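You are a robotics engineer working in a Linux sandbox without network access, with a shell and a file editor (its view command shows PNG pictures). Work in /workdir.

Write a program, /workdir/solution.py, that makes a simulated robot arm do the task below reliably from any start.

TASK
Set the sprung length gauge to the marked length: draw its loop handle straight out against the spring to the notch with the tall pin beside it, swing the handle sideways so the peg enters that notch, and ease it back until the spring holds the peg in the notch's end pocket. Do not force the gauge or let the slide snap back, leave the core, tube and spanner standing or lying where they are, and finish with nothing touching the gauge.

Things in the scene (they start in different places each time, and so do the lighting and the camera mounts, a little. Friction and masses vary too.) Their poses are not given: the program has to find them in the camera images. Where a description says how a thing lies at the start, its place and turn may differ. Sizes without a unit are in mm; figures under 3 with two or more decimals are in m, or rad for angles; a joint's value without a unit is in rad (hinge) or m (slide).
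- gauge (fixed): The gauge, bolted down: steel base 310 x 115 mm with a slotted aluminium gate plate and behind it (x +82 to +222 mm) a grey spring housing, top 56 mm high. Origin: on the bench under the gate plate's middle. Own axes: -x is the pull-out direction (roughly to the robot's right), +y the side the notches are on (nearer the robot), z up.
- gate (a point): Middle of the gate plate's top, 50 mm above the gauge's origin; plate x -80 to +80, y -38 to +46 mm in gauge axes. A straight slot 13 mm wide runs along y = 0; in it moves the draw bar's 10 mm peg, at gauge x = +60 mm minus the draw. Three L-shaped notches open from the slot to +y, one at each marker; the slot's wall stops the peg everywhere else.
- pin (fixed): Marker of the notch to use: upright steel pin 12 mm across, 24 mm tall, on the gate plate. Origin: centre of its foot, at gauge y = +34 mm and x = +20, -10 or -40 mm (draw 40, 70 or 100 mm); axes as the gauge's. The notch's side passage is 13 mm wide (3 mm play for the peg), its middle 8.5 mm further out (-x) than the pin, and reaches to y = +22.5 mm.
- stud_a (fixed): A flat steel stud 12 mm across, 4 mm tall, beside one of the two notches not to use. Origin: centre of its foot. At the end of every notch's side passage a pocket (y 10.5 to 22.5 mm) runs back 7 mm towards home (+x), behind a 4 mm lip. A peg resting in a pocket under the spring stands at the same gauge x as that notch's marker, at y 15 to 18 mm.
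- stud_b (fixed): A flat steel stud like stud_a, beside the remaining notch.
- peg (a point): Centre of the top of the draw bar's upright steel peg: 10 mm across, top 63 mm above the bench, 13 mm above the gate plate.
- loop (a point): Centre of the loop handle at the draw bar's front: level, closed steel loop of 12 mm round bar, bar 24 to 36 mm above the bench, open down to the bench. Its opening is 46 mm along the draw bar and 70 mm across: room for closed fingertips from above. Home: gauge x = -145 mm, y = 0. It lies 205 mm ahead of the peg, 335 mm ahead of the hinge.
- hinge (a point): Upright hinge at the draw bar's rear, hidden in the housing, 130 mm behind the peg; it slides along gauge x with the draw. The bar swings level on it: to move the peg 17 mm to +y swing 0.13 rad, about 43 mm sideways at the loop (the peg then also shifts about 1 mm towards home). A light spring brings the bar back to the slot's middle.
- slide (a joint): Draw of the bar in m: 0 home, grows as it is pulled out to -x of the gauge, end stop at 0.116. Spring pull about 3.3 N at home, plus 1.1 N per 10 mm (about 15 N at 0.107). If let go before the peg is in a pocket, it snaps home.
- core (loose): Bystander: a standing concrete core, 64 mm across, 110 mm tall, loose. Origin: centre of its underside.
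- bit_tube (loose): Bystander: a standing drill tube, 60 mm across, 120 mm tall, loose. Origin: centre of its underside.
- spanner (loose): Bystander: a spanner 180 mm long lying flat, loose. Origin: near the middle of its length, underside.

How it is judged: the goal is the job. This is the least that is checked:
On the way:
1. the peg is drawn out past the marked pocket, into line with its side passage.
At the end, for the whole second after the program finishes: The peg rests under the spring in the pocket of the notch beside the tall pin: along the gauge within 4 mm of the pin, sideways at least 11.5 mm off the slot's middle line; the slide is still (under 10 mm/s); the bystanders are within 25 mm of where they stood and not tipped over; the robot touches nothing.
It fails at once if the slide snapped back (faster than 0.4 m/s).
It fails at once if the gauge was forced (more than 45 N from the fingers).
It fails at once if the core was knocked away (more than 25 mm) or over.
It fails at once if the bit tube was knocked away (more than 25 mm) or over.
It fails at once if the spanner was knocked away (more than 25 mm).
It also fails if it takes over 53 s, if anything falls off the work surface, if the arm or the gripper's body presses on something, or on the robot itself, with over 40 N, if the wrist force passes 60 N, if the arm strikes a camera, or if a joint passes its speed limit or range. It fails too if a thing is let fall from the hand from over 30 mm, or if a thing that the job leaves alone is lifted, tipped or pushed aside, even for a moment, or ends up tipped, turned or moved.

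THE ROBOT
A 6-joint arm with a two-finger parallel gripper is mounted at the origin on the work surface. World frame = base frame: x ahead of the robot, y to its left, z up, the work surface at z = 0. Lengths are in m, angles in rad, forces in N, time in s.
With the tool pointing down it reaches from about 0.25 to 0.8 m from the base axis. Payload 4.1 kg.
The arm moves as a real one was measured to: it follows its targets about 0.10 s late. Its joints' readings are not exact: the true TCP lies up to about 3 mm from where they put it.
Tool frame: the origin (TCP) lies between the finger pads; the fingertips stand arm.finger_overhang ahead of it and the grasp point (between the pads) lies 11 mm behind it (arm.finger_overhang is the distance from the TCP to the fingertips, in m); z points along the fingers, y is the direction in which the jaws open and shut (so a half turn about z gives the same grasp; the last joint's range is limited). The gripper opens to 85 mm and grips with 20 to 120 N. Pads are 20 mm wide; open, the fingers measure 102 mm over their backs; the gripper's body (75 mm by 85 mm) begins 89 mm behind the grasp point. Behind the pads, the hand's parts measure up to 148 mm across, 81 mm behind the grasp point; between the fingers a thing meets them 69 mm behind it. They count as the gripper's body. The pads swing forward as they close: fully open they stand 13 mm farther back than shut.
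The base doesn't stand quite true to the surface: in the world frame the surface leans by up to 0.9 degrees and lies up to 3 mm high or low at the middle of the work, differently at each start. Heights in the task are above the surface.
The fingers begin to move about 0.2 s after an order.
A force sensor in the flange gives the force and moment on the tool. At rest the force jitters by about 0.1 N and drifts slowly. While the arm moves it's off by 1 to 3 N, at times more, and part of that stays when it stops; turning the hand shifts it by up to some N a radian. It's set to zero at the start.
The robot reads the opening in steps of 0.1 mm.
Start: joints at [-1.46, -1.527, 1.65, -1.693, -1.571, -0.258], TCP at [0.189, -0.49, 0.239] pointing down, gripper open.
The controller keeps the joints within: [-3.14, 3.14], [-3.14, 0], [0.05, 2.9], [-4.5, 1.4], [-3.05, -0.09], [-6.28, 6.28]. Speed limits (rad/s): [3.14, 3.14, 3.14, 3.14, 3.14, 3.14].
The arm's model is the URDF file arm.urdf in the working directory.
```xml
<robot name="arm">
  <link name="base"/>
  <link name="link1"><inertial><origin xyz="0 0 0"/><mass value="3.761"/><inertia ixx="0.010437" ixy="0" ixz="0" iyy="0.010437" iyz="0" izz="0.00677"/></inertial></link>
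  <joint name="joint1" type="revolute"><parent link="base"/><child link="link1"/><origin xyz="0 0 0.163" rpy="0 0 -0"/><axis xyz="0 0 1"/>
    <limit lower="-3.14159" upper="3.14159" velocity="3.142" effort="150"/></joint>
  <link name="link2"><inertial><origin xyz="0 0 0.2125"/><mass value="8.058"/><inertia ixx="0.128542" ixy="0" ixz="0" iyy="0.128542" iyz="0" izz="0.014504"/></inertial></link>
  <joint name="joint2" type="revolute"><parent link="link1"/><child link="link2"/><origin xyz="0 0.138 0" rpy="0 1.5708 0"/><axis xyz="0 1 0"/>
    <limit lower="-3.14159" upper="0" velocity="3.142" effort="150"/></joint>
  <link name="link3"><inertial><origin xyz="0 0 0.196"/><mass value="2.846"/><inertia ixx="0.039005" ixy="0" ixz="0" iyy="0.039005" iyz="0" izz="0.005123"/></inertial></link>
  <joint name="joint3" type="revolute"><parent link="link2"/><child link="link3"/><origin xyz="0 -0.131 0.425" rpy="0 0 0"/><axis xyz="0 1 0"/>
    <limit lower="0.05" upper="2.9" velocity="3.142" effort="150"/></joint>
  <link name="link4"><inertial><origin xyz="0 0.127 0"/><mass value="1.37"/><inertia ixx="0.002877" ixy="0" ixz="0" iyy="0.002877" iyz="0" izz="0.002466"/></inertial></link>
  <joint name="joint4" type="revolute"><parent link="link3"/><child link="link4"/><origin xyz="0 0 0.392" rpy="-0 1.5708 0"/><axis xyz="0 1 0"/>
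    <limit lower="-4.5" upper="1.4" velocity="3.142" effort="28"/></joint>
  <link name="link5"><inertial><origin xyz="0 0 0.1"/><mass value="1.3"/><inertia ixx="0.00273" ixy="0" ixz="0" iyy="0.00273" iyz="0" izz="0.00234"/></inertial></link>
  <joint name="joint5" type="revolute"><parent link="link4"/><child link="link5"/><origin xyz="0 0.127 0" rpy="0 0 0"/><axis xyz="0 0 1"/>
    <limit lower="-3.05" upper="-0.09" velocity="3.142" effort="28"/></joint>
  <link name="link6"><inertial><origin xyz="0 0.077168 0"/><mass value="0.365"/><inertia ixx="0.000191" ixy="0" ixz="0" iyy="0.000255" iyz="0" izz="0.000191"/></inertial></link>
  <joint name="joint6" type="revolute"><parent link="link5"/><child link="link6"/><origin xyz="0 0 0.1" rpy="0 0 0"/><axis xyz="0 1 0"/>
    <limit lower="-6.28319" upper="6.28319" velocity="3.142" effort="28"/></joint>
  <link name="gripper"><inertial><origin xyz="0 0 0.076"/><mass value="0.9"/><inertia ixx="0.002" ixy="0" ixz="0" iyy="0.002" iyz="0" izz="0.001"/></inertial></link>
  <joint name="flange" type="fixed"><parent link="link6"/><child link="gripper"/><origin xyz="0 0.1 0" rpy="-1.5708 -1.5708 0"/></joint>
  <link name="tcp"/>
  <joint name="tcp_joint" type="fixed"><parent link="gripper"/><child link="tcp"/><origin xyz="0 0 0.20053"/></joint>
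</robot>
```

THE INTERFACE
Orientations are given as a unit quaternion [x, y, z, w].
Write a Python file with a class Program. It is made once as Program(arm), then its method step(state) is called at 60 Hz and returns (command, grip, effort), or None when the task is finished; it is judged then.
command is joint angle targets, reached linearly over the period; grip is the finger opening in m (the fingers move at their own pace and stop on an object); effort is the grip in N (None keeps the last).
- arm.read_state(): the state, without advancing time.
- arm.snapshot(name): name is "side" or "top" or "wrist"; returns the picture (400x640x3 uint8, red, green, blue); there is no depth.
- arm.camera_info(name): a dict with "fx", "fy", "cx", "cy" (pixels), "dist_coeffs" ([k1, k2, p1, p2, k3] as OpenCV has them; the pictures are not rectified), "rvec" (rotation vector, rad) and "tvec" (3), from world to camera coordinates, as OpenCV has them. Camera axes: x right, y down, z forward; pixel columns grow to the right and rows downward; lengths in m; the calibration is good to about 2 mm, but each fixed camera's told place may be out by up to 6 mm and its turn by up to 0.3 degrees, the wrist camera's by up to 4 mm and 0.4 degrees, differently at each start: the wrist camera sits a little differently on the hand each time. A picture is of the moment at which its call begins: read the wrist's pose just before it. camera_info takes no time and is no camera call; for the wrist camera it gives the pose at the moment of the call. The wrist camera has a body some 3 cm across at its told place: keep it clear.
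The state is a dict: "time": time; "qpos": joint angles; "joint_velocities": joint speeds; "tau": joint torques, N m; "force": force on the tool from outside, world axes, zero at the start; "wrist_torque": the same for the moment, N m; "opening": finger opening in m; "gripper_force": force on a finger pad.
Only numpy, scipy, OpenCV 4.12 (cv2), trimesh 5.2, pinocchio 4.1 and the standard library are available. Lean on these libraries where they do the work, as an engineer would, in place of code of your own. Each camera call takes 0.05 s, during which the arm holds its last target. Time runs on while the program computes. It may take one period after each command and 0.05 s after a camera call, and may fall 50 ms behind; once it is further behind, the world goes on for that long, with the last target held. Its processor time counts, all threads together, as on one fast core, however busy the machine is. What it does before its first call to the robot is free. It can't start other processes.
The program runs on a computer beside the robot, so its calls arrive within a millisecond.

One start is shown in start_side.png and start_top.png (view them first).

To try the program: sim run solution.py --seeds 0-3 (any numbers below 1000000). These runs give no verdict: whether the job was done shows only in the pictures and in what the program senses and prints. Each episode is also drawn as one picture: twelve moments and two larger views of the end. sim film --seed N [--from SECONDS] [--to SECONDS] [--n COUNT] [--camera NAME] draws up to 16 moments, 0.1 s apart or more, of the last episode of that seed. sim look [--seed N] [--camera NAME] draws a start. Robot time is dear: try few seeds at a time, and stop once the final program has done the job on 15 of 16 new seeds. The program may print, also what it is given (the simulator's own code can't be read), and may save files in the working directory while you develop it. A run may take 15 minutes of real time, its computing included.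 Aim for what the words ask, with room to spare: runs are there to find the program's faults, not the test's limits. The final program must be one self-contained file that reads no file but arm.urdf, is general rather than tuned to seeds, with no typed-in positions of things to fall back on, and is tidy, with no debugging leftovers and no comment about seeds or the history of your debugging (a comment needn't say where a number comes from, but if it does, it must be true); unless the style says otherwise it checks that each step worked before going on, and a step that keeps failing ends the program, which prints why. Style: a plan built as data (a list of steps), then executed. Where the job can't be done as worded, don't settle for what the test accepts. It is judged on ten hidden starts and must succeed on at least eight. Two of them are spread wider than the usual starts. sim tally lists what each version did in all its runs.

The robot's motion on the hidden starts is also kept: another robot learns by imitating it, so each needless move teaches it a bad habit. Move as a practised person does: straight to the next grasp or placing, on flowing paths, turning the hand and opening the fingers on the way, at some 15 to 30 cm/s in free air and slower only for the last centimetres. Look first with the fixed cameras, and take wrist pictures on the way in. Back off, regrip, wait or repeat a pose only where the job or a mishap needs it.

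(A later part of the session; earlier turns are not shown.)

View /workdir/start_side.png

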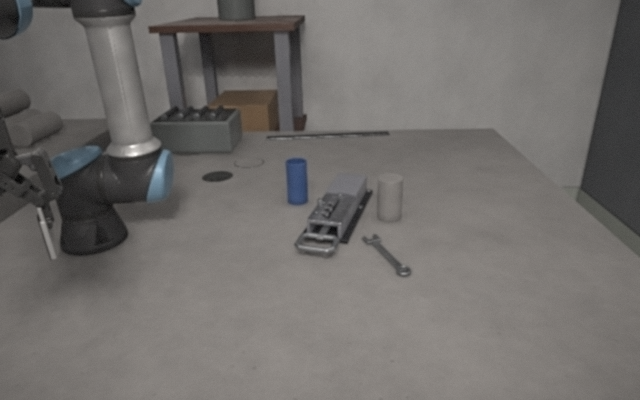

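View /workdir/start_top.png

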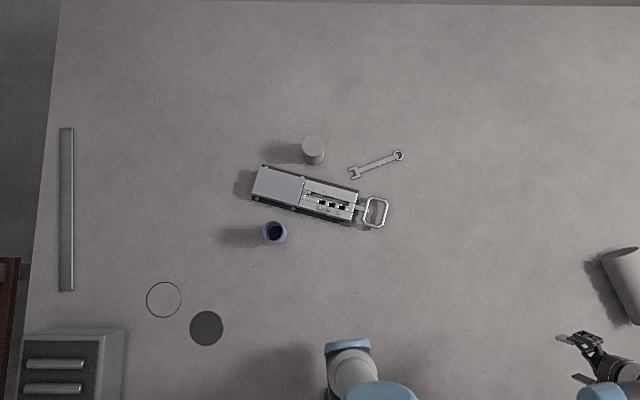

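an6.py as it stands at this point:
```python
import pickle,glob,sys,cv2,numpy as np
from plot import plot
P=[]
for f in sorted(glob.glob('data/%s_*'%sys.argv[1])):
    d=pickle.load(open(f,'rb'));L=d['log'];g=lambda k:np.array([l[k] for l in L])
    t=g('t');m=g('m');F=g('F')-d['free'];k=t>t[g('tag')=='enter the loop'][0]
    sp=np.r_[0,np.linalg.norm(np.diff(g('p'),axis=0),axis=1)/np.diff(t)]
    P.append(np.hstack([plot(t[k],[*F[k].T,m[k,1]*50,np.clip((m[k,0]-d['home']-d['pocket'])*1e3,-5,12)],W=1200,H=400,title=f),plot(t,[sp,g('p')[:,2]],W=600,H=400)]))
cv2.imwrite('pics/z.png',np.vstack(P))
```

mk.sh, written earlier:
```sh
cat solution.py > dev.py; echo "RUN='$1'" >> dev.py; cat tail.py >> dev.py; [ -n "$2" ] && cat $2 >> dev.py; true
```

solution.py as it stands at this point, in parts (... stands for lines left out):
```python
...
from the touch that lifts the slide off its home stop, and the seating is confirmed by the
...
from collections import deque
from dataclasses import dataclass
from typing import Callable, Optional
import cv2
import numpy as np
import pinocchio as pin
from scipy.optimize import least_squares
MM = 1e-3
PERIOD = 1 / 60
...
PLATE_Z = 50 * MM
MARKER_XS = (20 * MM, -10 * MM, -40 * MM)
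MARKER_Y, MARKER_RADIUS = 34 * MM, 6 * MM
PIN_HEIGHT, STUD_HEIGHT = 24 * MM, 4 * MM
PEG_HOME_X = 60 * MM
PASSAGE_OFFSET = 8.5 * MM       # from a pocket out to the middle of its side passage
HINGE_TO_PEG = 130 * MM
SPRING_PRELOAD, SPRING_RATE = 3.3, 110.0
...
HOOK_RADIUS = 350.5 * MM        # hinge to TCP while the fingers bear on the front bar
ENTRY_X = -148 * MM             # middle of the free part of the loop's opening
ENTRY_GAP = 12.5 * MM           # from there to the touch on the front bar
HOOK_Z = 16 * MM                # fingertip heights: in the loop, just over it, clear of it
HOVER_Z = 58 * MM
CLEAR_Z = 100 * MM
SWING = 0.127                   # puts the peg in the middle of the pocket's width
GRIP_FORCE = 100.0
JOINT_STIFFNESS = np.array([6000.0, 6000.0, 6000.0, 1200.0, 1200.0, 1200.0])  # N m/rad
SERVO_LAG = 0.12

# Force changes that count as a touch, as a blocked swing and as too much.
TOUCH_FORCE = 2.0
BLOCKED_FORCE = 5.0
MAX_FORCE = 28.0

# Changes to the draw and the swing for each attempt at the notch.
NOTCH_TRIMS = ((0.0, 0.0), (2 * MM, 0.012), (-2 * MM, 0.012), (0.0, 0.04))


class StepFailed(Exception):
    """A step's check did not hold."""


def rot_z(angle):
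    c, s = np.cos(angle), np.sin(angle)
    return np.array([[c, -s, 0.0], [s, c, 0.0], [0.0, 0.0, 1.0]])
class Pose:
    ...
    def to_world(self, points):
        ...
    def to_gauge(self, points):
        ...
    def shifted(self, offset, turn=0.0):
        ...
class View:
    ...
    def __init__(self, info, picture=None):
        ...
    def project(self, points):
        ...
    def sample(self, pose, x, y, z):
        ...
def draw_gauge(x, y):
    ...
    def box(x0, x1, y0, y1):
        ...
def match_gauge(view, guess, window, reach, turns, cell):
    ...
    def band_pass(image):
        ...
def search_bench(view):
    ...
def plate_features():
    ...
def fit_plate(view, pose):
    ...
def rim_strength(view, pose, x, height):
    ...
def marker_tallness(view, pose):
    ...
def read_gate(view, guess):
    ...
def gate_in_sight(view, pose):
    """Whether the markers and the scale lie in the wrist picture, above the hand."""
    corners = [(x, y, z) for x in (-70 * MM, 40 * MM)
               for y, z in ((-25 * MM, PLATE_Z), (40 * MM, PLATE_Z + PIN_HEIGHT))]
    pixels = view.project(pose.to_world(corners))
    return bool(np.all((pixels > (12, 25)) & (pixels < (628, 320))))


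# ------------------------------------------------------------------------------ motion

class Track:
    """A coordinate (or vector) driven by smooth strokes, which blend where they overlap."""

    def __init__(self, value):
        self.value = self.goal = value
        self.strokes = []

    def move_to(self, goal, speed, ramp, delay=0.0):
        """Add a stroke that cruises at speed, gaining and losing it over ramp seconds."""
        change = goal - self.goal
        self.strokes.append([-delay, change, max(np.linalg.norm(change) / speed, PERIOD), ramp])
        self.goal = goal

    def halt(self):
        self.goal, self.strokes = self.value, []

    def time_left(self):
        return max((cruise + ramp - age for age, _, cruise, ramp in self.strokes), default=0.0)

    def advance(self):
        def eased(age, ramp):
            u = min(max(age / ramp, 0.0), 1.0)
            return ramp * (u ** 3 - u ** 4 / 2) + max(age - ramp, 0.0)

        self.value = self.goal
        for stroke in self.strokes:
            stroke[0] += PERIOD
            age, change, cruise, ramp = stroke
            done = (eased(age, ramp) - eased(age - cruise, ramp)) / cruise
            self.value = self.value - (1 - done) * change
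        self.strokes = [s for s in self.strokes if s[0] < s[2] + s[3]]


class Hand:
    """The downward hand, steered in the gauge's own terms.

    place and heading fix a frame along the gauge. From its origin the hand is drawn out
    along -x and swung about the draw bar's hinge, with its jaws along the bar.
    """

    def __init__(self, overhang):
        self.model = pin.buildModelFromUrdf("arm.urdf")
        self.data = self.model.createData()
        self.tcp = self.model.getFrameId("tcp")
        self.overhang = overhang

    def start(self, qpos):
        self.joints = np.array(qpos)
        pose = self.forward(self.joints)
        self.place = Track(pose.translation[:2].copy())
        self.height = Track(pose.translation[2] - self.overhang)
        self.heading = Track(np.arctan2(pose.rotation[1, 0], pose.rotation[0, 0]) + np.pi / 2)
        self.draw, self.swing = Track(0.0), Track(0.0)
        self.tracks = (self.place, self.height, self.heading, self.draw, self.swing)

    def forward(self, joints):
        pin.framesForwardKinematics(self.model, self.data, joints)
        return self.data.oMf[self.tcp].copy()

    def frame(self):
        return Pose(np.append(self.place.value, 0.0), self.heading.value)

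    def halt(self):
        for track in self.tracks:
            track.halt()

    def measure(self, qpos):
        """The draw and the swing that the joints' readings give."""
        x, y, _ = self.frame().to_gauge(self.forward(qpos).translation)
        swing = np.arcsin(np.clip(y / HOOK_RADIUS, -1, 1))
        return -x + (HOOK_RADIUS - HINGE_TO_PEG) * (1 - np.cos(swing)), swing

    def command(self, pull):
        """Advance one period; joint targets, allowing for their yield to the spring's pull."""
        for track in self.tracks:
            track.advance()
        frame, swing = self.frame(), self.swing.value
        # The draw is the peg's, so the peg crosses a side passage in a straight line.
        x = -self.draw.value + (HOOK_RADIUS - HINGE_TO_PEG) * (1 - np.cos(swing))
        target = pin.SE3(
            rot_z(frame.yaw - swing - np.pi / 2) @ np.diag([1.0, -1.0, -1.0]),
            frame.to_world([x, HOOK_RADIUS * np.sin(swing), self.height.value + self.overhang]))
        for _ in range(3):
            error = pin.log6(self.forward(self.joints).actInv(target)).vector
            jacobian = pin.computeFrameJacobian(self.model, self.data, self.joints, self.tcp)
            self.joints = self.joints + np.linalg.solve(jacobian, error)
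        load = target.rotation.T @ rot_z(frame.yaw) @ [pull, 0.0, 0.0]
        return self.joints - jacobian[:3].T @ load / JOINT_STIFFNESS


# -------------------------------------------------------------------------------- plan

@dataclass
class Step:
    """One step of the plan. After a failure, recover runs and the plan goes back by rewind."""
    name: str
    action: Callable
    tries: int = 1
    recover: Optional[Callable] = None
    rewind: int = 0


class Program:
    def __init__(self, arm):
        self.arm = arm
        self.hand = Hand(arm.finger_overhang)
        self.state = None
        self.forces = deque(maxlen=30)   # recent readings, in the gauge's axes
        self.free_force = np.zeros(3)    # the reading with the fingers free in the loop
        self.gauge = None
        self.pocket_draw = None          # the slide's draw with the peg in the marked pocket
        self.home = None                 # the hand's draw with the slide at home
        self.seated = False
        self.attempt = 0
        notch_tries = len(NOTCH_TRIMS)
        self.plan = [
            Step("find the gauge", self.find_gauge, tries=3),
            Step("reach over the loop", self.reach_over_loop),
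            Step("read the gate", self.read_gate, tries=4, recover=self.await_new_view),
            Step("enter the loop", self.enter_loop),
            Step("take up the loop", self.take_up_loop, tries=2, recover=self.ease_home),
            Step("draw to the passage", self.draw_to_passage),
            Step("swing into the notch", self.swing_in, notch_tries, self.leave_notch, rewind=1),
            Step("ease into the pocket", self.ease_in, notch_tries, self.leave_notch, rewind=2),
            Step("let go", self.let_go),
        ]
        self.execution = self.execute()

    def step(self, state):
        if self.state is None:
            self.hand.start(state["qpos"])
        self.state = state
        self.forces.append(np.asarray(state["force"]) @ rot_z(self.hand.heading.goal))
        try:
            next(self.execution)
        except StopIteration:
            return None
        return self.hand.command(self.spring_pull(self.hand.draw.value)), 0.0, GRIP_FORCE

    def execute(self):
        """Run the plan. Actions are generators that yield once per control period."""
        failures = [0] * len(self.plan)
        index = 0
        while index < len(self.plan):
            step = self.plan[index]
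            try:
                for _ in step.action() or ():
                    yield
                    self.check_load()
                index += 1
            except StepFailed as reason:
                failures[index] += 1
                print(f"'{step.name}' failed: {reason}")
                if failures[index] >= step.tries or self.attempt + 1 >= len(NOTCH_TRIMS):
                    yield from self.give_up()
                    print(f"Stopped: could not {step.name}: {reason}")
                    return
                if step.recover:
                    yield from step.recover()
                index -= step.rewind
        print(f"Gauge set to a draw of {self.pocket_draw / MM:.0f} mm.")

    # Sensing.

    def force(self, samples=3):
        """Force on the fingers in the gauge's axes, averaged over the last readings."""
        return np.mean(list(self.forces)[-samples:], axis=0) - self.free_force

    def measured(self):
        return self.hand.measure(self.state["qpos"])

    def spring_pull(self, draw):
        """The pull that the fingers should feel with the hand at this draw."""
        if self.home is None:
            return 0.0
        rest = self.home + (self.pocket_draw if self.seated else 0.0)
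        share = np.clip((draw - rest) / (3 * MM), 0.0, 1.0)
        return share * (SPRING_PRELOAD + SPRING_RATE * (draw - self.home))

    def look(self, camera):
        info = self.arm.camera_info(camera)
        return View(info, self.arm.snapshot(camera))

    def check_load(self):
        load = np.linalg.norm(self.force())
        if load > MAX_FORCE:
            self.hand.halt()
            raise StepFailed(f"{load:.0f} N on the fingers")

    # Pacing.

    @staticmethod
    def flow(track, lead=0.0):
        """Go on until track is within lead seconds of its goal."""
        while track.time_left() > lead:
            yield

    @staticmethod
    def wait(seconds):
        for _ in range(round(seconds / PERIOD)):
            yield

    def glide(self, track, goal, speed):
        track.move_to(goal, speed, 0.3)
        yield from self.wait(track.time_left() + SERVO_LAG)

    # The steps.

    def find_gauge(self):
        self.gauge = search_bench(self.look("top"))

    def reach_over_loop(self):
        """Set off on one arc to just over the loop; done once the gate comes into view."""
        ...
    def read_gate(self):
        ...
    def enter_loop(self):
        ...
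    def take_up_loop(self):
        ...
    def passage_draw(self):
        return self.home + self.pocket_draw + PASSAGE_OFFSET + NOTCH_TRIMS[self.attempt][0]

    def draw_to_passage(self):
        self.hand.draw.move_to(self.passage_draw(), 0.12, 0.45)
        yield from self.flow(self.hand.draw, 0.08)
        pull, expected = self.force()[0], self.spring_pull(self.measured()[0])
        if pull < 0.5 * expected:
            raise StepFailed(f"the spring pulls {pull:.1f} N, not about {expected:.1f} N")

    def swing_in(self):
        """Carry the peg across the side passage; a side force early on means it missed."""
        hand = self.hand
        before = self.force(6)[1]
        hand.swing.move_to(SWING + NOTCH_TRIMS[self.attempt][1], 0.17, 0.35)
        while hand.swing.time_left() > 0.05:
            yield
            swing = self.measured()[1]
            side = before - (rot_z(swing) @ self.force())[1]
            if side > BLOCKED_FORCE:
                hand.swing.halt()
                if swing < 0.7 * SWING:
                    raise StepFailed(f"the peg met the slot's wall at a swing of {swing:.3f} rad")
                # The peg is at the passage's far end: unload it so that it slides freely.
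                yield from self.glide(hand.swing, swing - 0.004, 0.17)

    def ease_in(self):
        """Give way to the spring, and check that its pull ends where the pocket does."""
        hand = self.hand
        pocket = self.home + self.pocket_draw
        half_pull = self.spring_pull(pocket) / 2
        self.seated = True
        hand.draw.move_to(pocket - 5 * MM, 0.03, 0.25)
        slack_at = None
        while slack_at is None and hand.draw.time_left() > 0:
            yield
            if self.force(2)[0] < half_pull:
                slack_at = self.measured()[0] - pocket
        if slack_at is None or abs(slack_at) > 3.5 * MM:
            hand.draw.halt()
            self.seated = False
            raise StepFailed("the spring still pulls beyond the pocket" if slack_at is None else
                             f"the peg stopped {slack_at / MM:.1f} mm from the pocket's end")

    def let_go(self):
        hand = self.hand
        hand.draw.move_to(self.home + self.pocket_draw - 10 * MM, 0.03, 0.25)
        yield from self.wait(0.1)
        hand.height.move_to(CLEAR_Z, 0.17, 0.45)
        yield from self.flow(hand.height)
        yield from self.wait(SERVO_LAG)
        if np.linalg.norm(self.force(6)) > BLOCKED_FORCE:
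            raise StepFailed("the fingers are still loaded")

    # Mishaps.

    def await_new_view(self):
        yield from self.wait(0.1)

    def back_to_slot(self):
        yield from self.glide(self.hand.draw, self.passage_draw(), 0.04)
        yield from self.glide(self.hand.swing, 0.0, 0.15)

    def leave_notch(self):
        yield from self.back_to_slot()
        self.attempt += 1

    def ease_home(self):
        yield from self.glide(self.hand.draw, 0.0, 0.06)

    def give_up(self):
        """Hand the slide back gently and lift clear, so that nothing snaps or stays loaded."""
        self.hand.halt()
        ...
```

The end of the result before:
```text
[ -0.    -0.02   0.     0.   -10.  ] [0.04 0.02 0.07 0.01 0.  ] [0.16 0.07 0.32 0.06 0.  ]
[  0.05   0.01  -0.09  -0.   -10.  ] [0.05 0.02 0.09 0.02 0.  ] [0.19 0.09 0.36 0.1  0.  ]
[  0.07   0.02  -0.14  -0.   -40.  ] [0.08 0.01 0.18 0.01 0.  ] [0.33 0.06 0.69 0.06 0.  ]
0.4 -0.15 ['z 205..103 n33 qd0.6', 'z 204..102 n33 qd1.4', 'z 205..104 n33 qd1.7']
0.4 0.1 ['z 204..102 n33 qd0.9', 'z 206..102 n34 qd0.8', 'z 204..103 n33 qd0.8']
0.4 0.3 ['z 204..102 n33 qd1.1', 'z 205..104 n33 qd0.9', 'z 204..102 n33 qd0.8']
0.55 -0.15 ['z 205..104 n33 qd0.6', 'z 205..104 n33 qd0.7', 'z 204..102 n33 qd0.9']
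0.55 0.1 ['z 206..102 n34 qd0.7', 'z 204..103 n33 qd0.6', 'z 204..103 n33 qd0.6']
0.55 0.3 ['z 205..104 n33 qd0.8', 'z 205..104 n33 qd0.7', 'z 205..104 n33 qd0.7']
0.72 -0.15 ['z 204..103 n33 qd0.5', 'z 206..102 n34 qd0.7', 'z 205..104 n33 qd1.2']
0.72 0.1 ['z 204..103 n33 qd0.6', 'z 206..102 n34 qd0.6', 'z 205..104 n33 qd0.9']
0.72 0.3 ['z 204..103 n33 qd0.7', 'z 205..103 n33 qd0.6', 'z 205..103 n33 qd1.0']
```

```bash
cd /workdir; cat > inj.py <<'E'
_t=_P.take_up_loop
def _bad(s):
    yield from _t(s)
    x=s.gauge.origin[0]; e=0.004 if x<0.52 else (-0.015 if x>0.62 else -0.004)
    s.home+=e; print('injected',e)
_P.take_up_loop=_bad
E
sh mk.sh r2 inj.py; sim run dev.py --seeds 0-2; python an6.py r2
```

View /workdir/pics/z.png

```text
seed 0: ran (22.93 s)
  peaks (forces smoothed over 0.04 s; joint_speed as a share of its limit): {'wrist_N': 36.66, 'joint_speed': 0.22}
  printed:
    injected 0.004
    'ease into the pocket' failed: the peg stopped -4.2 mm from the pocket's end
    'swing into the notch' failed: the peg met the slot's wall at a swing of 0.026 rad
    'ease into the pocket' failed: the peg stopped -4.3 mm from the pocket's end
    'swing into the notch' failed: 31 N on the fingers
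    Stopped: could not swing into the notch: 31 N on the fingers
    home 15.0 [0.4947 0.0951 0.0078] 1.327
seed 1: ran (17.33 s, 0.05 s of it while the program computed)
  peaks (forces smoothed over 0.04 s; joint_speed as a share of its limit): {'wrist_N': 30.31, 'joint_speed': 0.19}
  printed:
    injected -0.015
    'swing into the notch' failed: the peg met the slot's wall at a swing of 0.018 rad
    'swing into the notch' failed: the peg met the slot's wall at a swing of 0.003 rad
    'swing into the notch' failed: the peg met the slot's wall at a swing of 0.028 rad
    'swing into the notch' failed: 28 N on the fingers
    Stopped: could not swing into the notch: 28 N on the fingers
    home 0.5 [ 0.6401  0.1814 -0.    ] 1.879
seed 2: ran (18.88 s)
  peaks (forces smoothed over 0.04 s; joint_speed as a share of its limit): {'wrist_N': 22.51, 'joint_speed': 0.2}
  printed:
    injected -0.004
    'swing into the notch' failed: the peg met the slot's wall at a swing of 0.021 rad
    'ease into the pocket' failed: the peg stopped 3.7 mm from the pocket's end
    'swing into the notch' failed: the peg met the slot's wall at a swing of 0.028 rad
    'swing into the notch' failed: the peg met the slot's wall at a swing of 0.005 rad
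    Stopped: could not swing into the notch: the peg met the slot's wall at a swing of 0.005 rad
    home 7.5 [0.6001 0.1309 0.    ] 1.365
seed 0 drawn, picture: /workdir/pics/film_20_0.png
seed 1 drawn, picture: /workdir/pics/film_20_1.png
seed 2 drawn, picture: /workdir/pics/film_20_2.png
3 run
```

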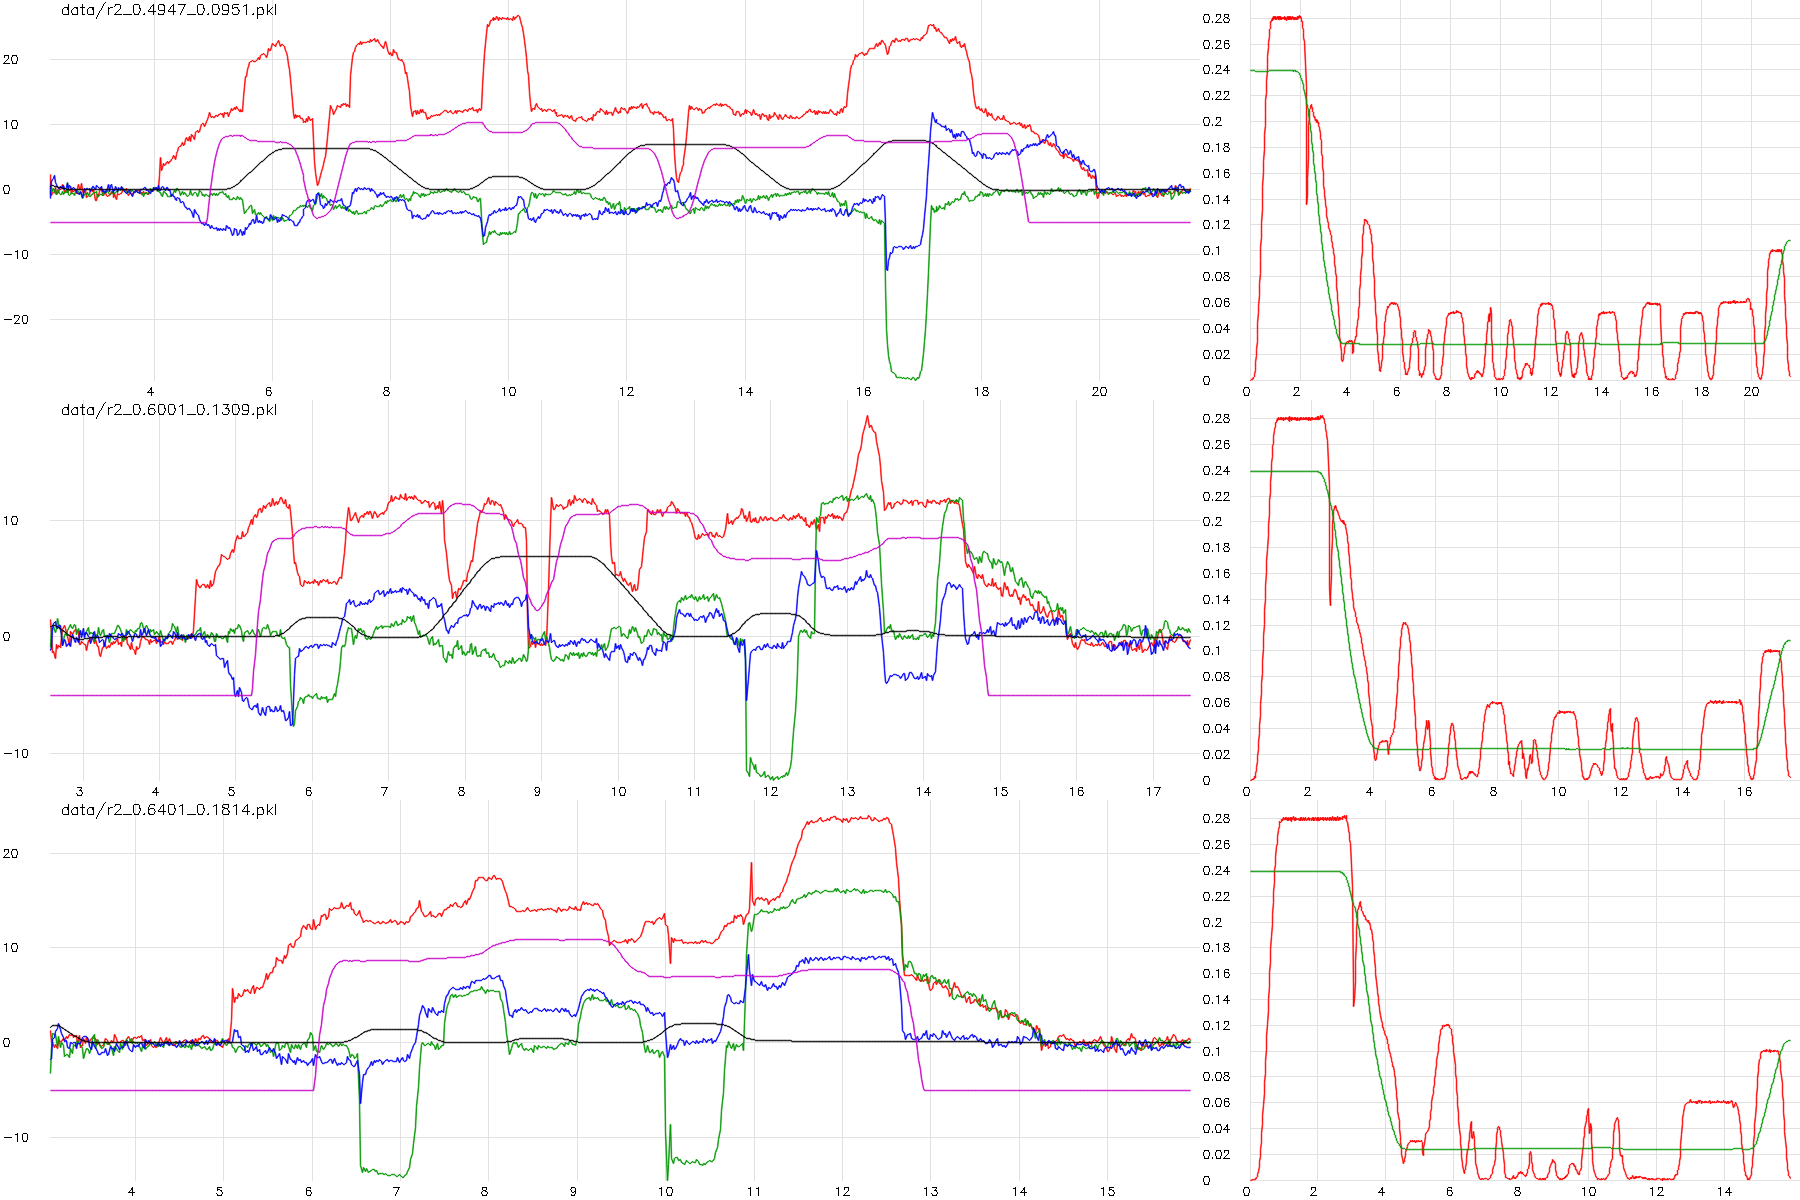

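```bash
cd /workdir; python - <<'E'
s=open('solution.py').read()
def rep(a,b):
    global s
    assert s.count(a)==1,a
    s=s.replace(a,b)
def between(a,b,new):
    global s
    i=s.index(a); j=s.index(b,i) if b else len(s)
    s=s[:i]+new+s[j:]
between('# Changes to the draw and','class StepFailed','''# Eased back from a side passage, the peg runs 7 to 10 mm to the pocket's end, but at most
# 3 mm if it lands on the lip.
SEAT_RUN = (5 * MM, 13 * MM)


''')
rep('MAX_FORCE = 28.0','MAX_FORCE = 30.0')
rep('''        self.seated = False
        self.attempt = 0
        notch_tries = len(NOTCH_TRIMS)
''','''        self.trim = 0.0                  # correction to the draw after a missed passage
        self.slipped = False             # the fingers may have slid along the loop's bar
        self.seated = False
''')
between('            Step("swing into the notch"','            Step("let go"','''            Step("swing into the notch", self.swing_in, tries=3, recover=self.back_off, rewind=1),
            Step("ease into the pocket", self.ease_in, tries=3, rewind=2),
''')
rep(' or self.attempt + 1 >= len(NOTCH_TRIMS):',':')
rep('PASSAGE_OFFSET + NOTCH_TRIMS[self.attempt][0]','PASSAGE_OFFSET + self.trim')
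rep('''    # The steps.
''','''    def swing_until_wall(self, goal, speed):
        """Swing towards goal. Returns the swing at which the peg met a wall, or None."""
        track = self.hand.swing
        direction = np.sign(goal - track.goal)
        track.move_to(goal, speed, 0.35)
        while track.time_left() > 0.05:
            yield
            swing = self.measured()[1]
            if -direction * (rot_z(swing) @ self.force())[1] > BLOCKED_FORCE:
                track.halt()
                return swing
        return None

    # The steps.
''')
between('    def swing_in(self):','    def let_go','''    def swing_in(self):
        """Carry the peg across the side passage; a side force early on means it missed."""
        hand = self.hand
        pull = self.force(6)[0]
        wall = yield from self.swing_until_wall(SWING, 0.17)
        if wall is None and self.slipped:
            wall = yield from self.swing_until_wall(SWING + 0.05, 0.03)
        if wall is None:
            return
        if wall < 0.7 * SWING:
            # The passage's corner pushes the peg towards its middle, which changes the pull.
            self.trim -= np.sign(self.force(1)[0] - pull) * 2.5 * MM
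            self.slipped = True
            raise StepFailed(f"the peg missed the side passage, at a swing of {wall:.3f} rad")
        # The peg is at the passage's far end: unload it so that it slides freely.
        yield from self.glide(hand.swing, wall - 0.004, 0.17)

    def ease_in(self):
        """Give way to the spring, and check that its pull ends after the pocket's length."""
        hand = self.hand
        start = self.measured()[0]
        half_pull = self.spring_pull(start - PASSAGE_OFFSET) / 2
        self.seated = True
        hand.draw.move_to(start - SEAT_RUN[1] - 1 * MM, 0.03, 0.25)
        while self.force(2)[0] > half_pull and hand.draw.time_left() > 0:
            yield
        run = start - self.measured()[0]
        if self.force(2)[0] > half_pull or not SEAT_RUN[0] < run < SEAT_RUN[1]:
            hand.draw.halt()
            self.seated, self.slipped = False, True
            raise StepFailed(f"the peg is not in the pocket: {self.force(2)[0]:.1f} N of pull "
                             f"after easing back {run / MM:.1f} mm")

''')
rep('hand.draw.move_to(self.home + self.pocket_draw - 10 * MM, 0.03, 0.25)','hand.draw.move_to(hand.draw.goal - 5 * MM, 0.03, 0.25)')
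rep('rest = self.home + (self.pocket_draw if self.seated else 0.0)','rest = self.passage_draw() - PASSAGE_OFFSET if self.seated else self.home')
between('    def back_to_slot','    def ease_home','''    def back_off(self):
        yield from self.glide(self.hand.swing, self.hand.swing.goal - 0.015, 0.1)

    def back_to_slot(self):
        yield from self.glide(self.hand.draw, self.passage_draw(), 0.04)
        wall = yield from self.swing_until_wall(0.0, 0.05)
        if wall is not None:
            yield from self.glide(self.hand.swing, wall + 0.01, 0.1)

''')
open('solution.py','w').write(s)
E
cat > inj.py <<'E'
_t=_P.take_up_loop
_s=_P.swing_until_wall
def _bad(s):
    yield from _t(s)
    x=s.gauge.origin[0]; e=0.006 if x<0.52 else (-0.015 if x>0.62 else (-0.004 if x>0.59 else 0))
    s.home+=e; print('injected',e); s.short=e==0
def _sw(s,goal,speed):
    if s.short and goal==SWING: goal=0.085
    return (yield from _s(s,goal,speed))
_P.take_up_loop=_bad; _P.swing_until_wall=_sw
E
sh mk.sh r3 inj.py; sim run dev.py --seeds 0-3; python an6.py r3
```

View /workdir/pics/z.png

```text
seed 0: ran (11.72 s)
  peaks (forces smoothed over 0.04 s; joint_speed as a share of its limit): {'wrist_N': 27.7, 'joint_speed': 0.22}
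  printed:
    injected 0.006
    'swing into the notch' failed: the peg missed the side passage, at a swing of 0.026 rad
    Gauge set to a draw of 70 mm.
    home 17.0 [0.4947 0.0951 0.0078] 1.327
seed 1: ran (16.15 s)
  peaks (forces smoothed over 0.04 s; joint_speed as a share of its limit): {'wrist_N': 26.61, 'joint_speed': 0.19}
  printed:
    injected -0.015
    'swing into the notch' failed: the peg missed the side passage, at a swing of 0.018 rad
    'swing into the notch' failed: the peg missed the side passage, at a swing of 0.027 rad
    'swing into the notch' failed: the peg missed the side passage, at a swing of 0.036 rad
    Stopped: could not swing into the notch: the peg missed the side passage, at a swing of 0.036 rad
    home 1.0 [ 6.400e-01  1.815e-01 -2.000e-04] 1.879
seed 2: ran (12.17 s)
  peaks (forces smoothed over 0.04 s; joint_speed as a share of its limit): {'wrist_N': 16.54, 'joint_speed': 0.2}
  printed:
    injected -0.004
    'swing into the notch' failed: the peg missed the side passage, at a swing of 0.021 rad
    Gauge set to a draw of 70 mm.
    home 7.5 [0.6001 0.1309 0.    ] 1.365
seed 3: ran (12.68 s)
  peaks (forces smoothed over 0.04 s; joint_speed as a share of its limit): {'wrist_N': 12.66, 'joint_speed': 0.2}
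  printed:
    injected 0
    'ease into the pocket' failed: the peg is not in the pocket: 3.6 N of pull after easing back 1.5 mm
    Gauge set to a draw of 40 mm.
    home 12.5 [0.5843 0.141  0.003 ] 1.664
seed 0 drawn, picture: /workdir/pics/film_24_0.png
seed 1 drawn, picture: /workdir/pics/film_24_1.png
seed 2 drawn, picture: /workdir/pics/film_24_2.png
seed 3 drawn, picture: /workdir/pics/film_24_3.png
4 run
```

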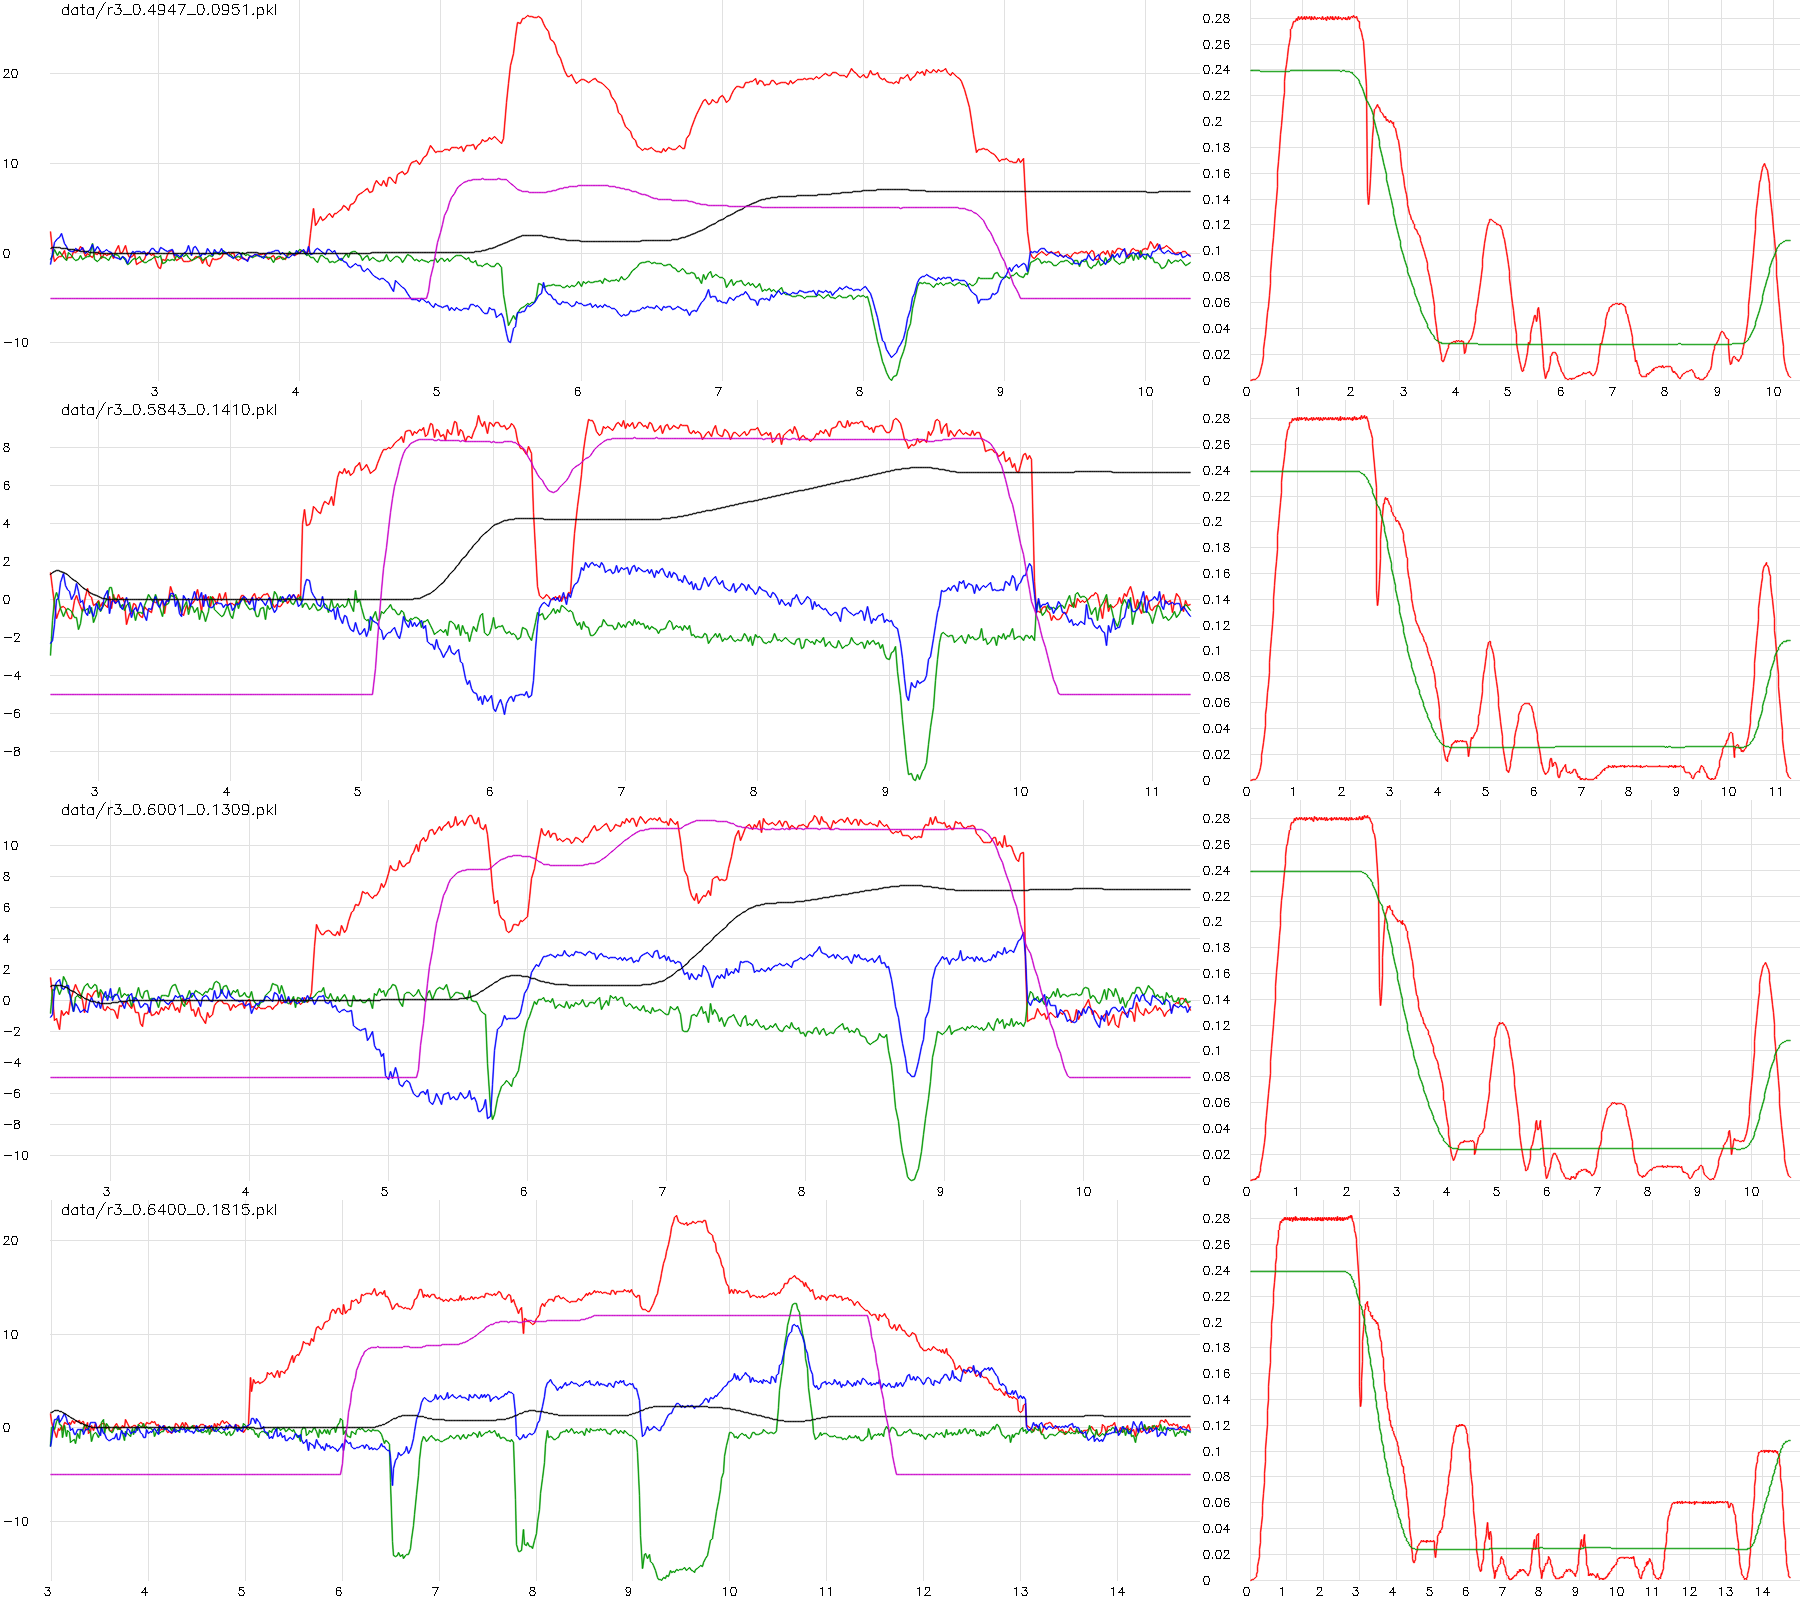

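```bash
cd /workdir; sh mk.sh r4; sim run dev.py --seeds 100-107 | grep -v -e peaks -e printed -e drawn; python an7.py r4; sed -n '/^# -* plan/,$p' solution.py
```

View /workdir/pics/z.png

```text
seed 100: ran (9.72 s, 0.06 s of it while the program computed)
    'read the gate' failed: the gate plate does not fit the wrist picture (match 0.75, 60% of its marks)
    Gauge set to a draw of 70 mm.
    home 15.4 [ 0.5449  0.1359 -0.0029] 1.335
seed 101: ran (9.34 s, 0.06 s of it while the program computed)
    Gauge set to a draw of 40 mm.
    home 13.5 [ 0.5956  0.0621 -0.001 ] 1.668
seed 102: ran (9.07 s, 0.05 s of it while the program computed)
    Gauge set to a draw of 70 mm.
    home 12.0 [ 0.5036 -0.01   -0.0055] 1.495
seed 103: ran (9.68 s, 0.05 s of it while the program computed)
    Gauge set to a draw of 100 mm.
    home 10.5 [ 0.5512  0.0641 -0.0027] 1.83
seed 104: ran (9.3 s)
    Gauge set to a draw of 70 mm.
    home 13.0 [5.689e-01 6.220e-02 3.000e-04] 1.388
seed 105: ran (9.48 s)
    Gauge set to a draw of 40 mm.
    home 10.9 [0.6134 0.1587 0.0023] 1.625
seed 106: ran (8.95 s)
    Gauge set to a draw of 70 mm.
    home 12.0 [ 0.5365 -0.0377  0.0031] 1.588
seed 107: ran (9.33 s, 0.05 s of it while the program computed)
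    Gauge set to a draw of 100 mm.
    home 13.0 [ 0.5008 -0.0309 -0.0006] 1.761
8 run
r4_0.5008_-0.0309 n1 z204 sc0.78 ag1.00 [-0.17 -0.18  0.09] corr [ 4.9  -1.55 -0.57] 1.9deg home 13.0 pocket 100 slack -0.2 Fmax 16 T 7.9
r4_0.5036_-0.0100 n1 z204 sc0.75 ag1.00 [-0.08  0.03 -0.06] corr [-6.45  3.7  -5.47] 1.6deg home 12.0 pocket 70 slack 0.2 Fmax 15 T 7.7
r4_0.5365_-0.0377 n1 z206 sc0.77 ag1.00 [-0.15  0.1  -0.15] corr [ 2.29 -4.47  3.13] 1.0deg home 12.0 pocket 70 slack -0.0 Fmax 15 T 7.5
r4_0.5449_0.1359 n2 z187 sc0.79 ag1.00 [-0.14  0.07 -0.05] corr [12.78 -1.69 -2.9 ] 1.5deg home 15.4 pocket 70 slack -0.1 Fmax 13 T 8.3
r4_0.5512_0.0641 n1 z206 sc0.76 ag1.00 [-0.15 -0.19  0.07] corr [-11.27   3.88  -2.73] -0.1deg home 10.5 pocket 100 slack 0.0 Fmax 16 T 8.3
r4_0.5689_0.0622 n1 z205 sc0.76 ag1.00 [-0.13  0.09 -0.13] corr [-0.73 -5.15  0.34] 1.6deg home 13.0 pocket 70 slack -0.2 Fmax 13 T 7.9
r4_0.5956_0.0621 n1 z205 sc0.70 ag0.97 [-0.   -0.09 -0.13] corr [-1.83  0.58 -1.04] -0.5deg home 13.5 pocket 40 slack -0.8 Fmax 10 T 7.9
r4_0.6134_0.1587 n1 z204 sc0.68 ag1.00 [ 0.05 -0.08 -0.09] corr [-8.97  7.09  2.3 ] 0.1deg home 10.9 pocket 40 slack -0.6 Fmax 10 T 8.1
# -------------------------------------------------------------------------------- plan

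@dataclass
class Step:
    """One step of the plan. After a failure, recover runs and the plan goes back by rewind."""
    name: str
    action: Callable
    tries: int = 1
    recover: Optional[Callable] = None
    rewind: int = 0


class Program:
    def __init__(self, arm):
        self.arm = arm
        self.hand = Hand(arm.finger_overhang)
        self.state = None
        self.forces = deque(maxlen=30)   # recent readings, in the gauge's axes
        self.free_force = np.zeros(3)    # the reading with the fingers free in the loop
        self.gauge = None
        self.pocket_draw = None          # the slide's draw with the peg in the marked pocket
        self.home = None                 # the hand's draw with the slide at home
        self.trim = 0.0                  # correction to the draw after a missed passage
        self.slipped = False             # the fingers may have slid along the loop's bar
        self.seated = False
        self.plan = [
            Step("find the gauge", self.find_gauge, tries=3),
            Step("reach over the loop", self.reach_over_loop),
            Step("read the gate", self.read_gate, tries=4, recover=self.await_new_view),
            Step("enter the loop", self.enter_loop),
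            Step("take up the loop", self.take_up_loop, tries=2, recover=self.ease_home),
            Step("draw to the passage", self.draw_to_passage),
            Step("swing into the notch", self.swing_in, tries=3, recover=self.back_off, rewind=1),
            Step("ease into the pocket", self.ease_in, tries=3, rewind=2),
            Step("let go", self.let_go),
        ]
        self.execution = self.execute()

    def step(self, state):
        if self.state is None:
            self.hand.start(state["qpos"])
        self.state = state
        self.forces.append(np.asarray(state["force"]) @ rot_z(self.hand.heading.goal))
        try:
            next(self.execution)
        except StopIteration:
            return None
        return self.hand.command(self.spring_pull(self.hand.draw.value)), 0.0, GRIP_FORCE

    def execute(self):
        """Run the plan. Actions are generators that yield once per control period."""
        failures = [0] * len(self.plan)
        index = 0
        while index < len(self.plan):
            step = self.plan[index]
            try:
                for _ in step.action() or ():
                    yield
                    self.check_load()
                index += 1
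            except StepFailed as reason:
                failures[index] += 1
                print(f"'{step.name}' failed: {reason}")
                if failures[index] >= step.tries:
                    yield from self.give_up()
                    print(f"Stopped: could not {step.name}: {reason}")
                    return
                if step.recover:
                    yield from step.recover()
                index -= step.rewind
        print(f"Gauge set to a draw of {self.pocket_draw / MM:.0f} mm.")

    # Sensing.

    def force(self, samples=3):
        """Force on the fingers in the gauge's axes, averaged over the last readings."""
        return np.mean(list(self.forces)[-samples:], axis=0) - self.free_force

    def measured(self):
        return self.hand.measure(self.state["qpos"])

    def spring_pull(self, draw):
        """The pull that the fingers should feel with the hand at this draw."""
        if self.home is None:
            return 0.0
        rest = self.passage_draw() - PASSAGE_OFFSET if self.seated else self.home
        share = np.clip((draw - rest) / (3 * MM), 0.0, 1.0)
        return share * (SPRING_PRELOAD + SPRING_RATE * (draw - self.home))

    def look(self, camera):
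        info = self.arm.camera_info(camera)
        return View(info, self.arm.snapshot(camera))

    def check_load(self):
        load = np.linalg.norm(self.force())
        if load > MAX_FORCE:
            self.hand.halt()
            raise StepFailed(f"{load:.0f} N on the fingers")

    # Pacing.

    @staticmethod
    def flow(track, lead=0.0):
        """Go on until track is within lead seconds of its goal."""
        while track.time_left() > lead:
            yield

    @staticmethod
    def wait(seconds):
        for _ in range(round(seconds / PERIOD)):
            yield

    def glide(self, track, goal, speed):
        track.move_to(goal, speed, 0.3)
        yield from self.wait(track.time_left() + SERVO_LAG)

    def swing_until_wall(self, goal, speed):
        """Swing towards goal. Returns the swing at which the peg met a wall, or None."""
        track = self.hand.swing
        direction = np.sign(goal - track.goal)
        track.move_to(goal, speed, 0.35)
        while track.time_left() > 0.05:
            yield
            swing = self.measured()[1]
            if -direction * (rot_z(swing) @ self.force())[1] > BLOCKED_FORCE:
                track.halt()
                return swing
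        return None

    # The steps.

    def find_gauge(self):
        self.gauge = search_bench(self.look("top"))

    def reach_over_loop(self):
        """Set off on one arc to just over the loop; done once the gate comes into view."""
        hand = self.hand
        hand.place.move_to(self.gauge.to_world([ENTRY_X, 0, 0])[:2], 0.28, 0.7)
        travel = hand.place.time_left()
        turn = abs(self.gauge.yaw - hand.heading.goal)
        hand.heading.move_to(self.gauge.yaw, max(turn / max(travel - 1.2, 0.6), 0.01), 0.7)
        hand.height.move_to(HOVER_Z, 0.2, 0.7, delay=travel - 0.9)
        yield from self.flow(hand.place, 0.45)
        while not gate_in_sight(View(self.arm.camera_info("wrist")), self.gauge):
            if hand.height.time_left() == 0:
                raise StepFailed("the gate never came into the wrist camera's view")
            yield

    def read_gate(self):
        self.gauge, pin_x = read_gate(self.look("wrist"), self.gauge)
        self.pocket_draw = PEG_HOME_X - pin_x

    def enter_loop(self):
        hand = self.hand
        hand.place.move_to(self.gauge.to_world([ENTRY_X, 0, 0])[:2], 0.05, 0.4)
        hand.heading.move_to(self.gauge.yaw, 0.25, 0.4)
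        yield from self.flow(hand.place, 0.1)
        yield from self.flow(hand.height, 0.5)
        if self.state["opening"] > 2 * MM:
            raise StepFailed("the fingers have not closed")
        self.free_force = np.mean(self.forces, axis=0)
        # The picture and the nominal bench tell the gauge's height about equally well.
        hand.height.move_to(HOOK_Z + self.gauge.origin[2] / 2, 0.09, 0.4)
        while hand.height.time_left() > 0.15:
            yield
            if self.force()[2] > 8.0:
                hand.halt()
                raise StepFailed("the fingertips landed on something")

    def take_up_loop(self):
        """Creep outwards until the spring's preload shows where the slide's home is."""
        hand = self.hand
        hand.draw.move_to(ENTRY_GAP + 14 * MM, 0.03, 0.2)
        draws = deque(maxlen=4)
        while hand.draw.time_left() > 0:
            yield
            draws.append(self.measured()[0])
            readings = np.array(self.forces)
            before = readings[-13:-3].mean(0)
            rise = readings[-3:, 0] - before[0]
            if len(draws) == 4 and draws[0] > 1 * MM and rise.min() > TOUCH_FORCE:
                self.free_force = before
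                self.home = (draws[0] + draws[1]) / 2
                return
        raise StepFailed("no pull from the spring was felt")

    def passage_draw(self):
        return self.home + self.pocket_draw + PASSAGE_OFFSET + self.trim

    def draw_to_passage(self):
        self.hand.draw.move_to(self.passage_draw(), 0.12, 0.45)
        yield from self.flow(self.hand.draw, 0.08)
        pull, expected = self.force()[0], self.spring_pull(self.measured()[0])
        if pull < 0.5 * expected:
            raise StepFailed(f"the spring pulls {pull:.1f} N, not about {expected:.1f} N")

    def swing_in(self):
        """Carry the peg across the side passage; a side force early on means it missed."""
        hand = self.hand
        pull = self.force(6)[0]
        wall = yield from self.swing_until_wall(SWING, 0.17)
        if wall is None and self.slipped:
            wall = yield from self.swing_until_wall(SWING + 0.05, 0.03)
        if wall is None:
            return
        if wall < 0.7 * SWING:
            # The passage's corner pushes the peg towards its middle, which changes the pull.
            self.trim -= np.sign(self.force(1)[0] - pull) * 2.5 * MM
            self.slipped = True
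            raise StepFailed(f"the peg missed the side passage, at a swing of {wall:.3f} rad")
        # The peg is at the passage's far end: unload it so that it slides freely.
        yield from self.glide(hand.swing, wall - 0.004, 0.17)

    def ease_in(self):
        """Give way to the spring, and check that its pull ends after the pocket's length."""
        hand = self.hand
        start = self.measured()[0]
        half_pull = self.spring_pull(start - PASSAGE_OFFSET) / 2
        self.seated = True
        hand.draw.move_to(start - SEAT_RUN[1] - 1 * MM, 0.03, 0.25)
        while self.force(2)[0] > half_pull and hand.draw.time_left() > 0:
            yield
        run = start - self.measured()[0]
        if self.force(2)[0] > half_pull or not SEAT_RUN[0] < run < SEAT_RUN[1]:
            hand.draw.halt()
            self.seated, self.slipped = False, True
            raise StepFailed(f"the peg is not in the pocket: {self.force(2)[0]:.1f} N of pull "
                             f"after easing back {run / MM:.1f} mm")

    def let_go(self):
        hand = self.hand
        hand.draw.move_to(hand.draw.goal - 5 * MM, 0.03, 0.25)
        yield from self.wait(0.1)
        hand.height.move_to(CLEAR_Z, 0.17, 0.45)
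        yield from self.flow(hand.height)
        yield from self.wait(SERVO_LAG)
        if np.linalg.norm(self.force(6)) > BLOCKED_FORCE:
            raise StepFailed("the fingers are still loaded")

    # Mishaps.

    def await_new_view(self):
        yield from self.wait(0.1)

    def back_off(self):
        yield from self.glide(self.hand.swing, self.hand.swing.goal - 0.015, 0.1)

    def back_to_slot(self):
        yield from self.glide(self.hand.draw, self.passage_draw(), 0.04)
        wall = yield from self.swing_until_wall(0.0, 0.05)
        if wall is not None:
            yield from self.glide(self.hand.swing, wall + 0.01, 0.1)

    def ease_home(self):
        yield from self.glide(self.hand.draw, 0.0, 0.06)

    def give_up(self):
        """Hand the slide back gently and lift clear, so that nothing snaps or stays loaded."""
        self.hand.halt()
        if not self.seated:
            if self.hand.swing.value:
                yield from self.back_to_slot()
            yield from self.ease_home()
        yield from self.glide(self.hand.height, max(CLEAR_Z, self.hand.height.value), 0.1)
```

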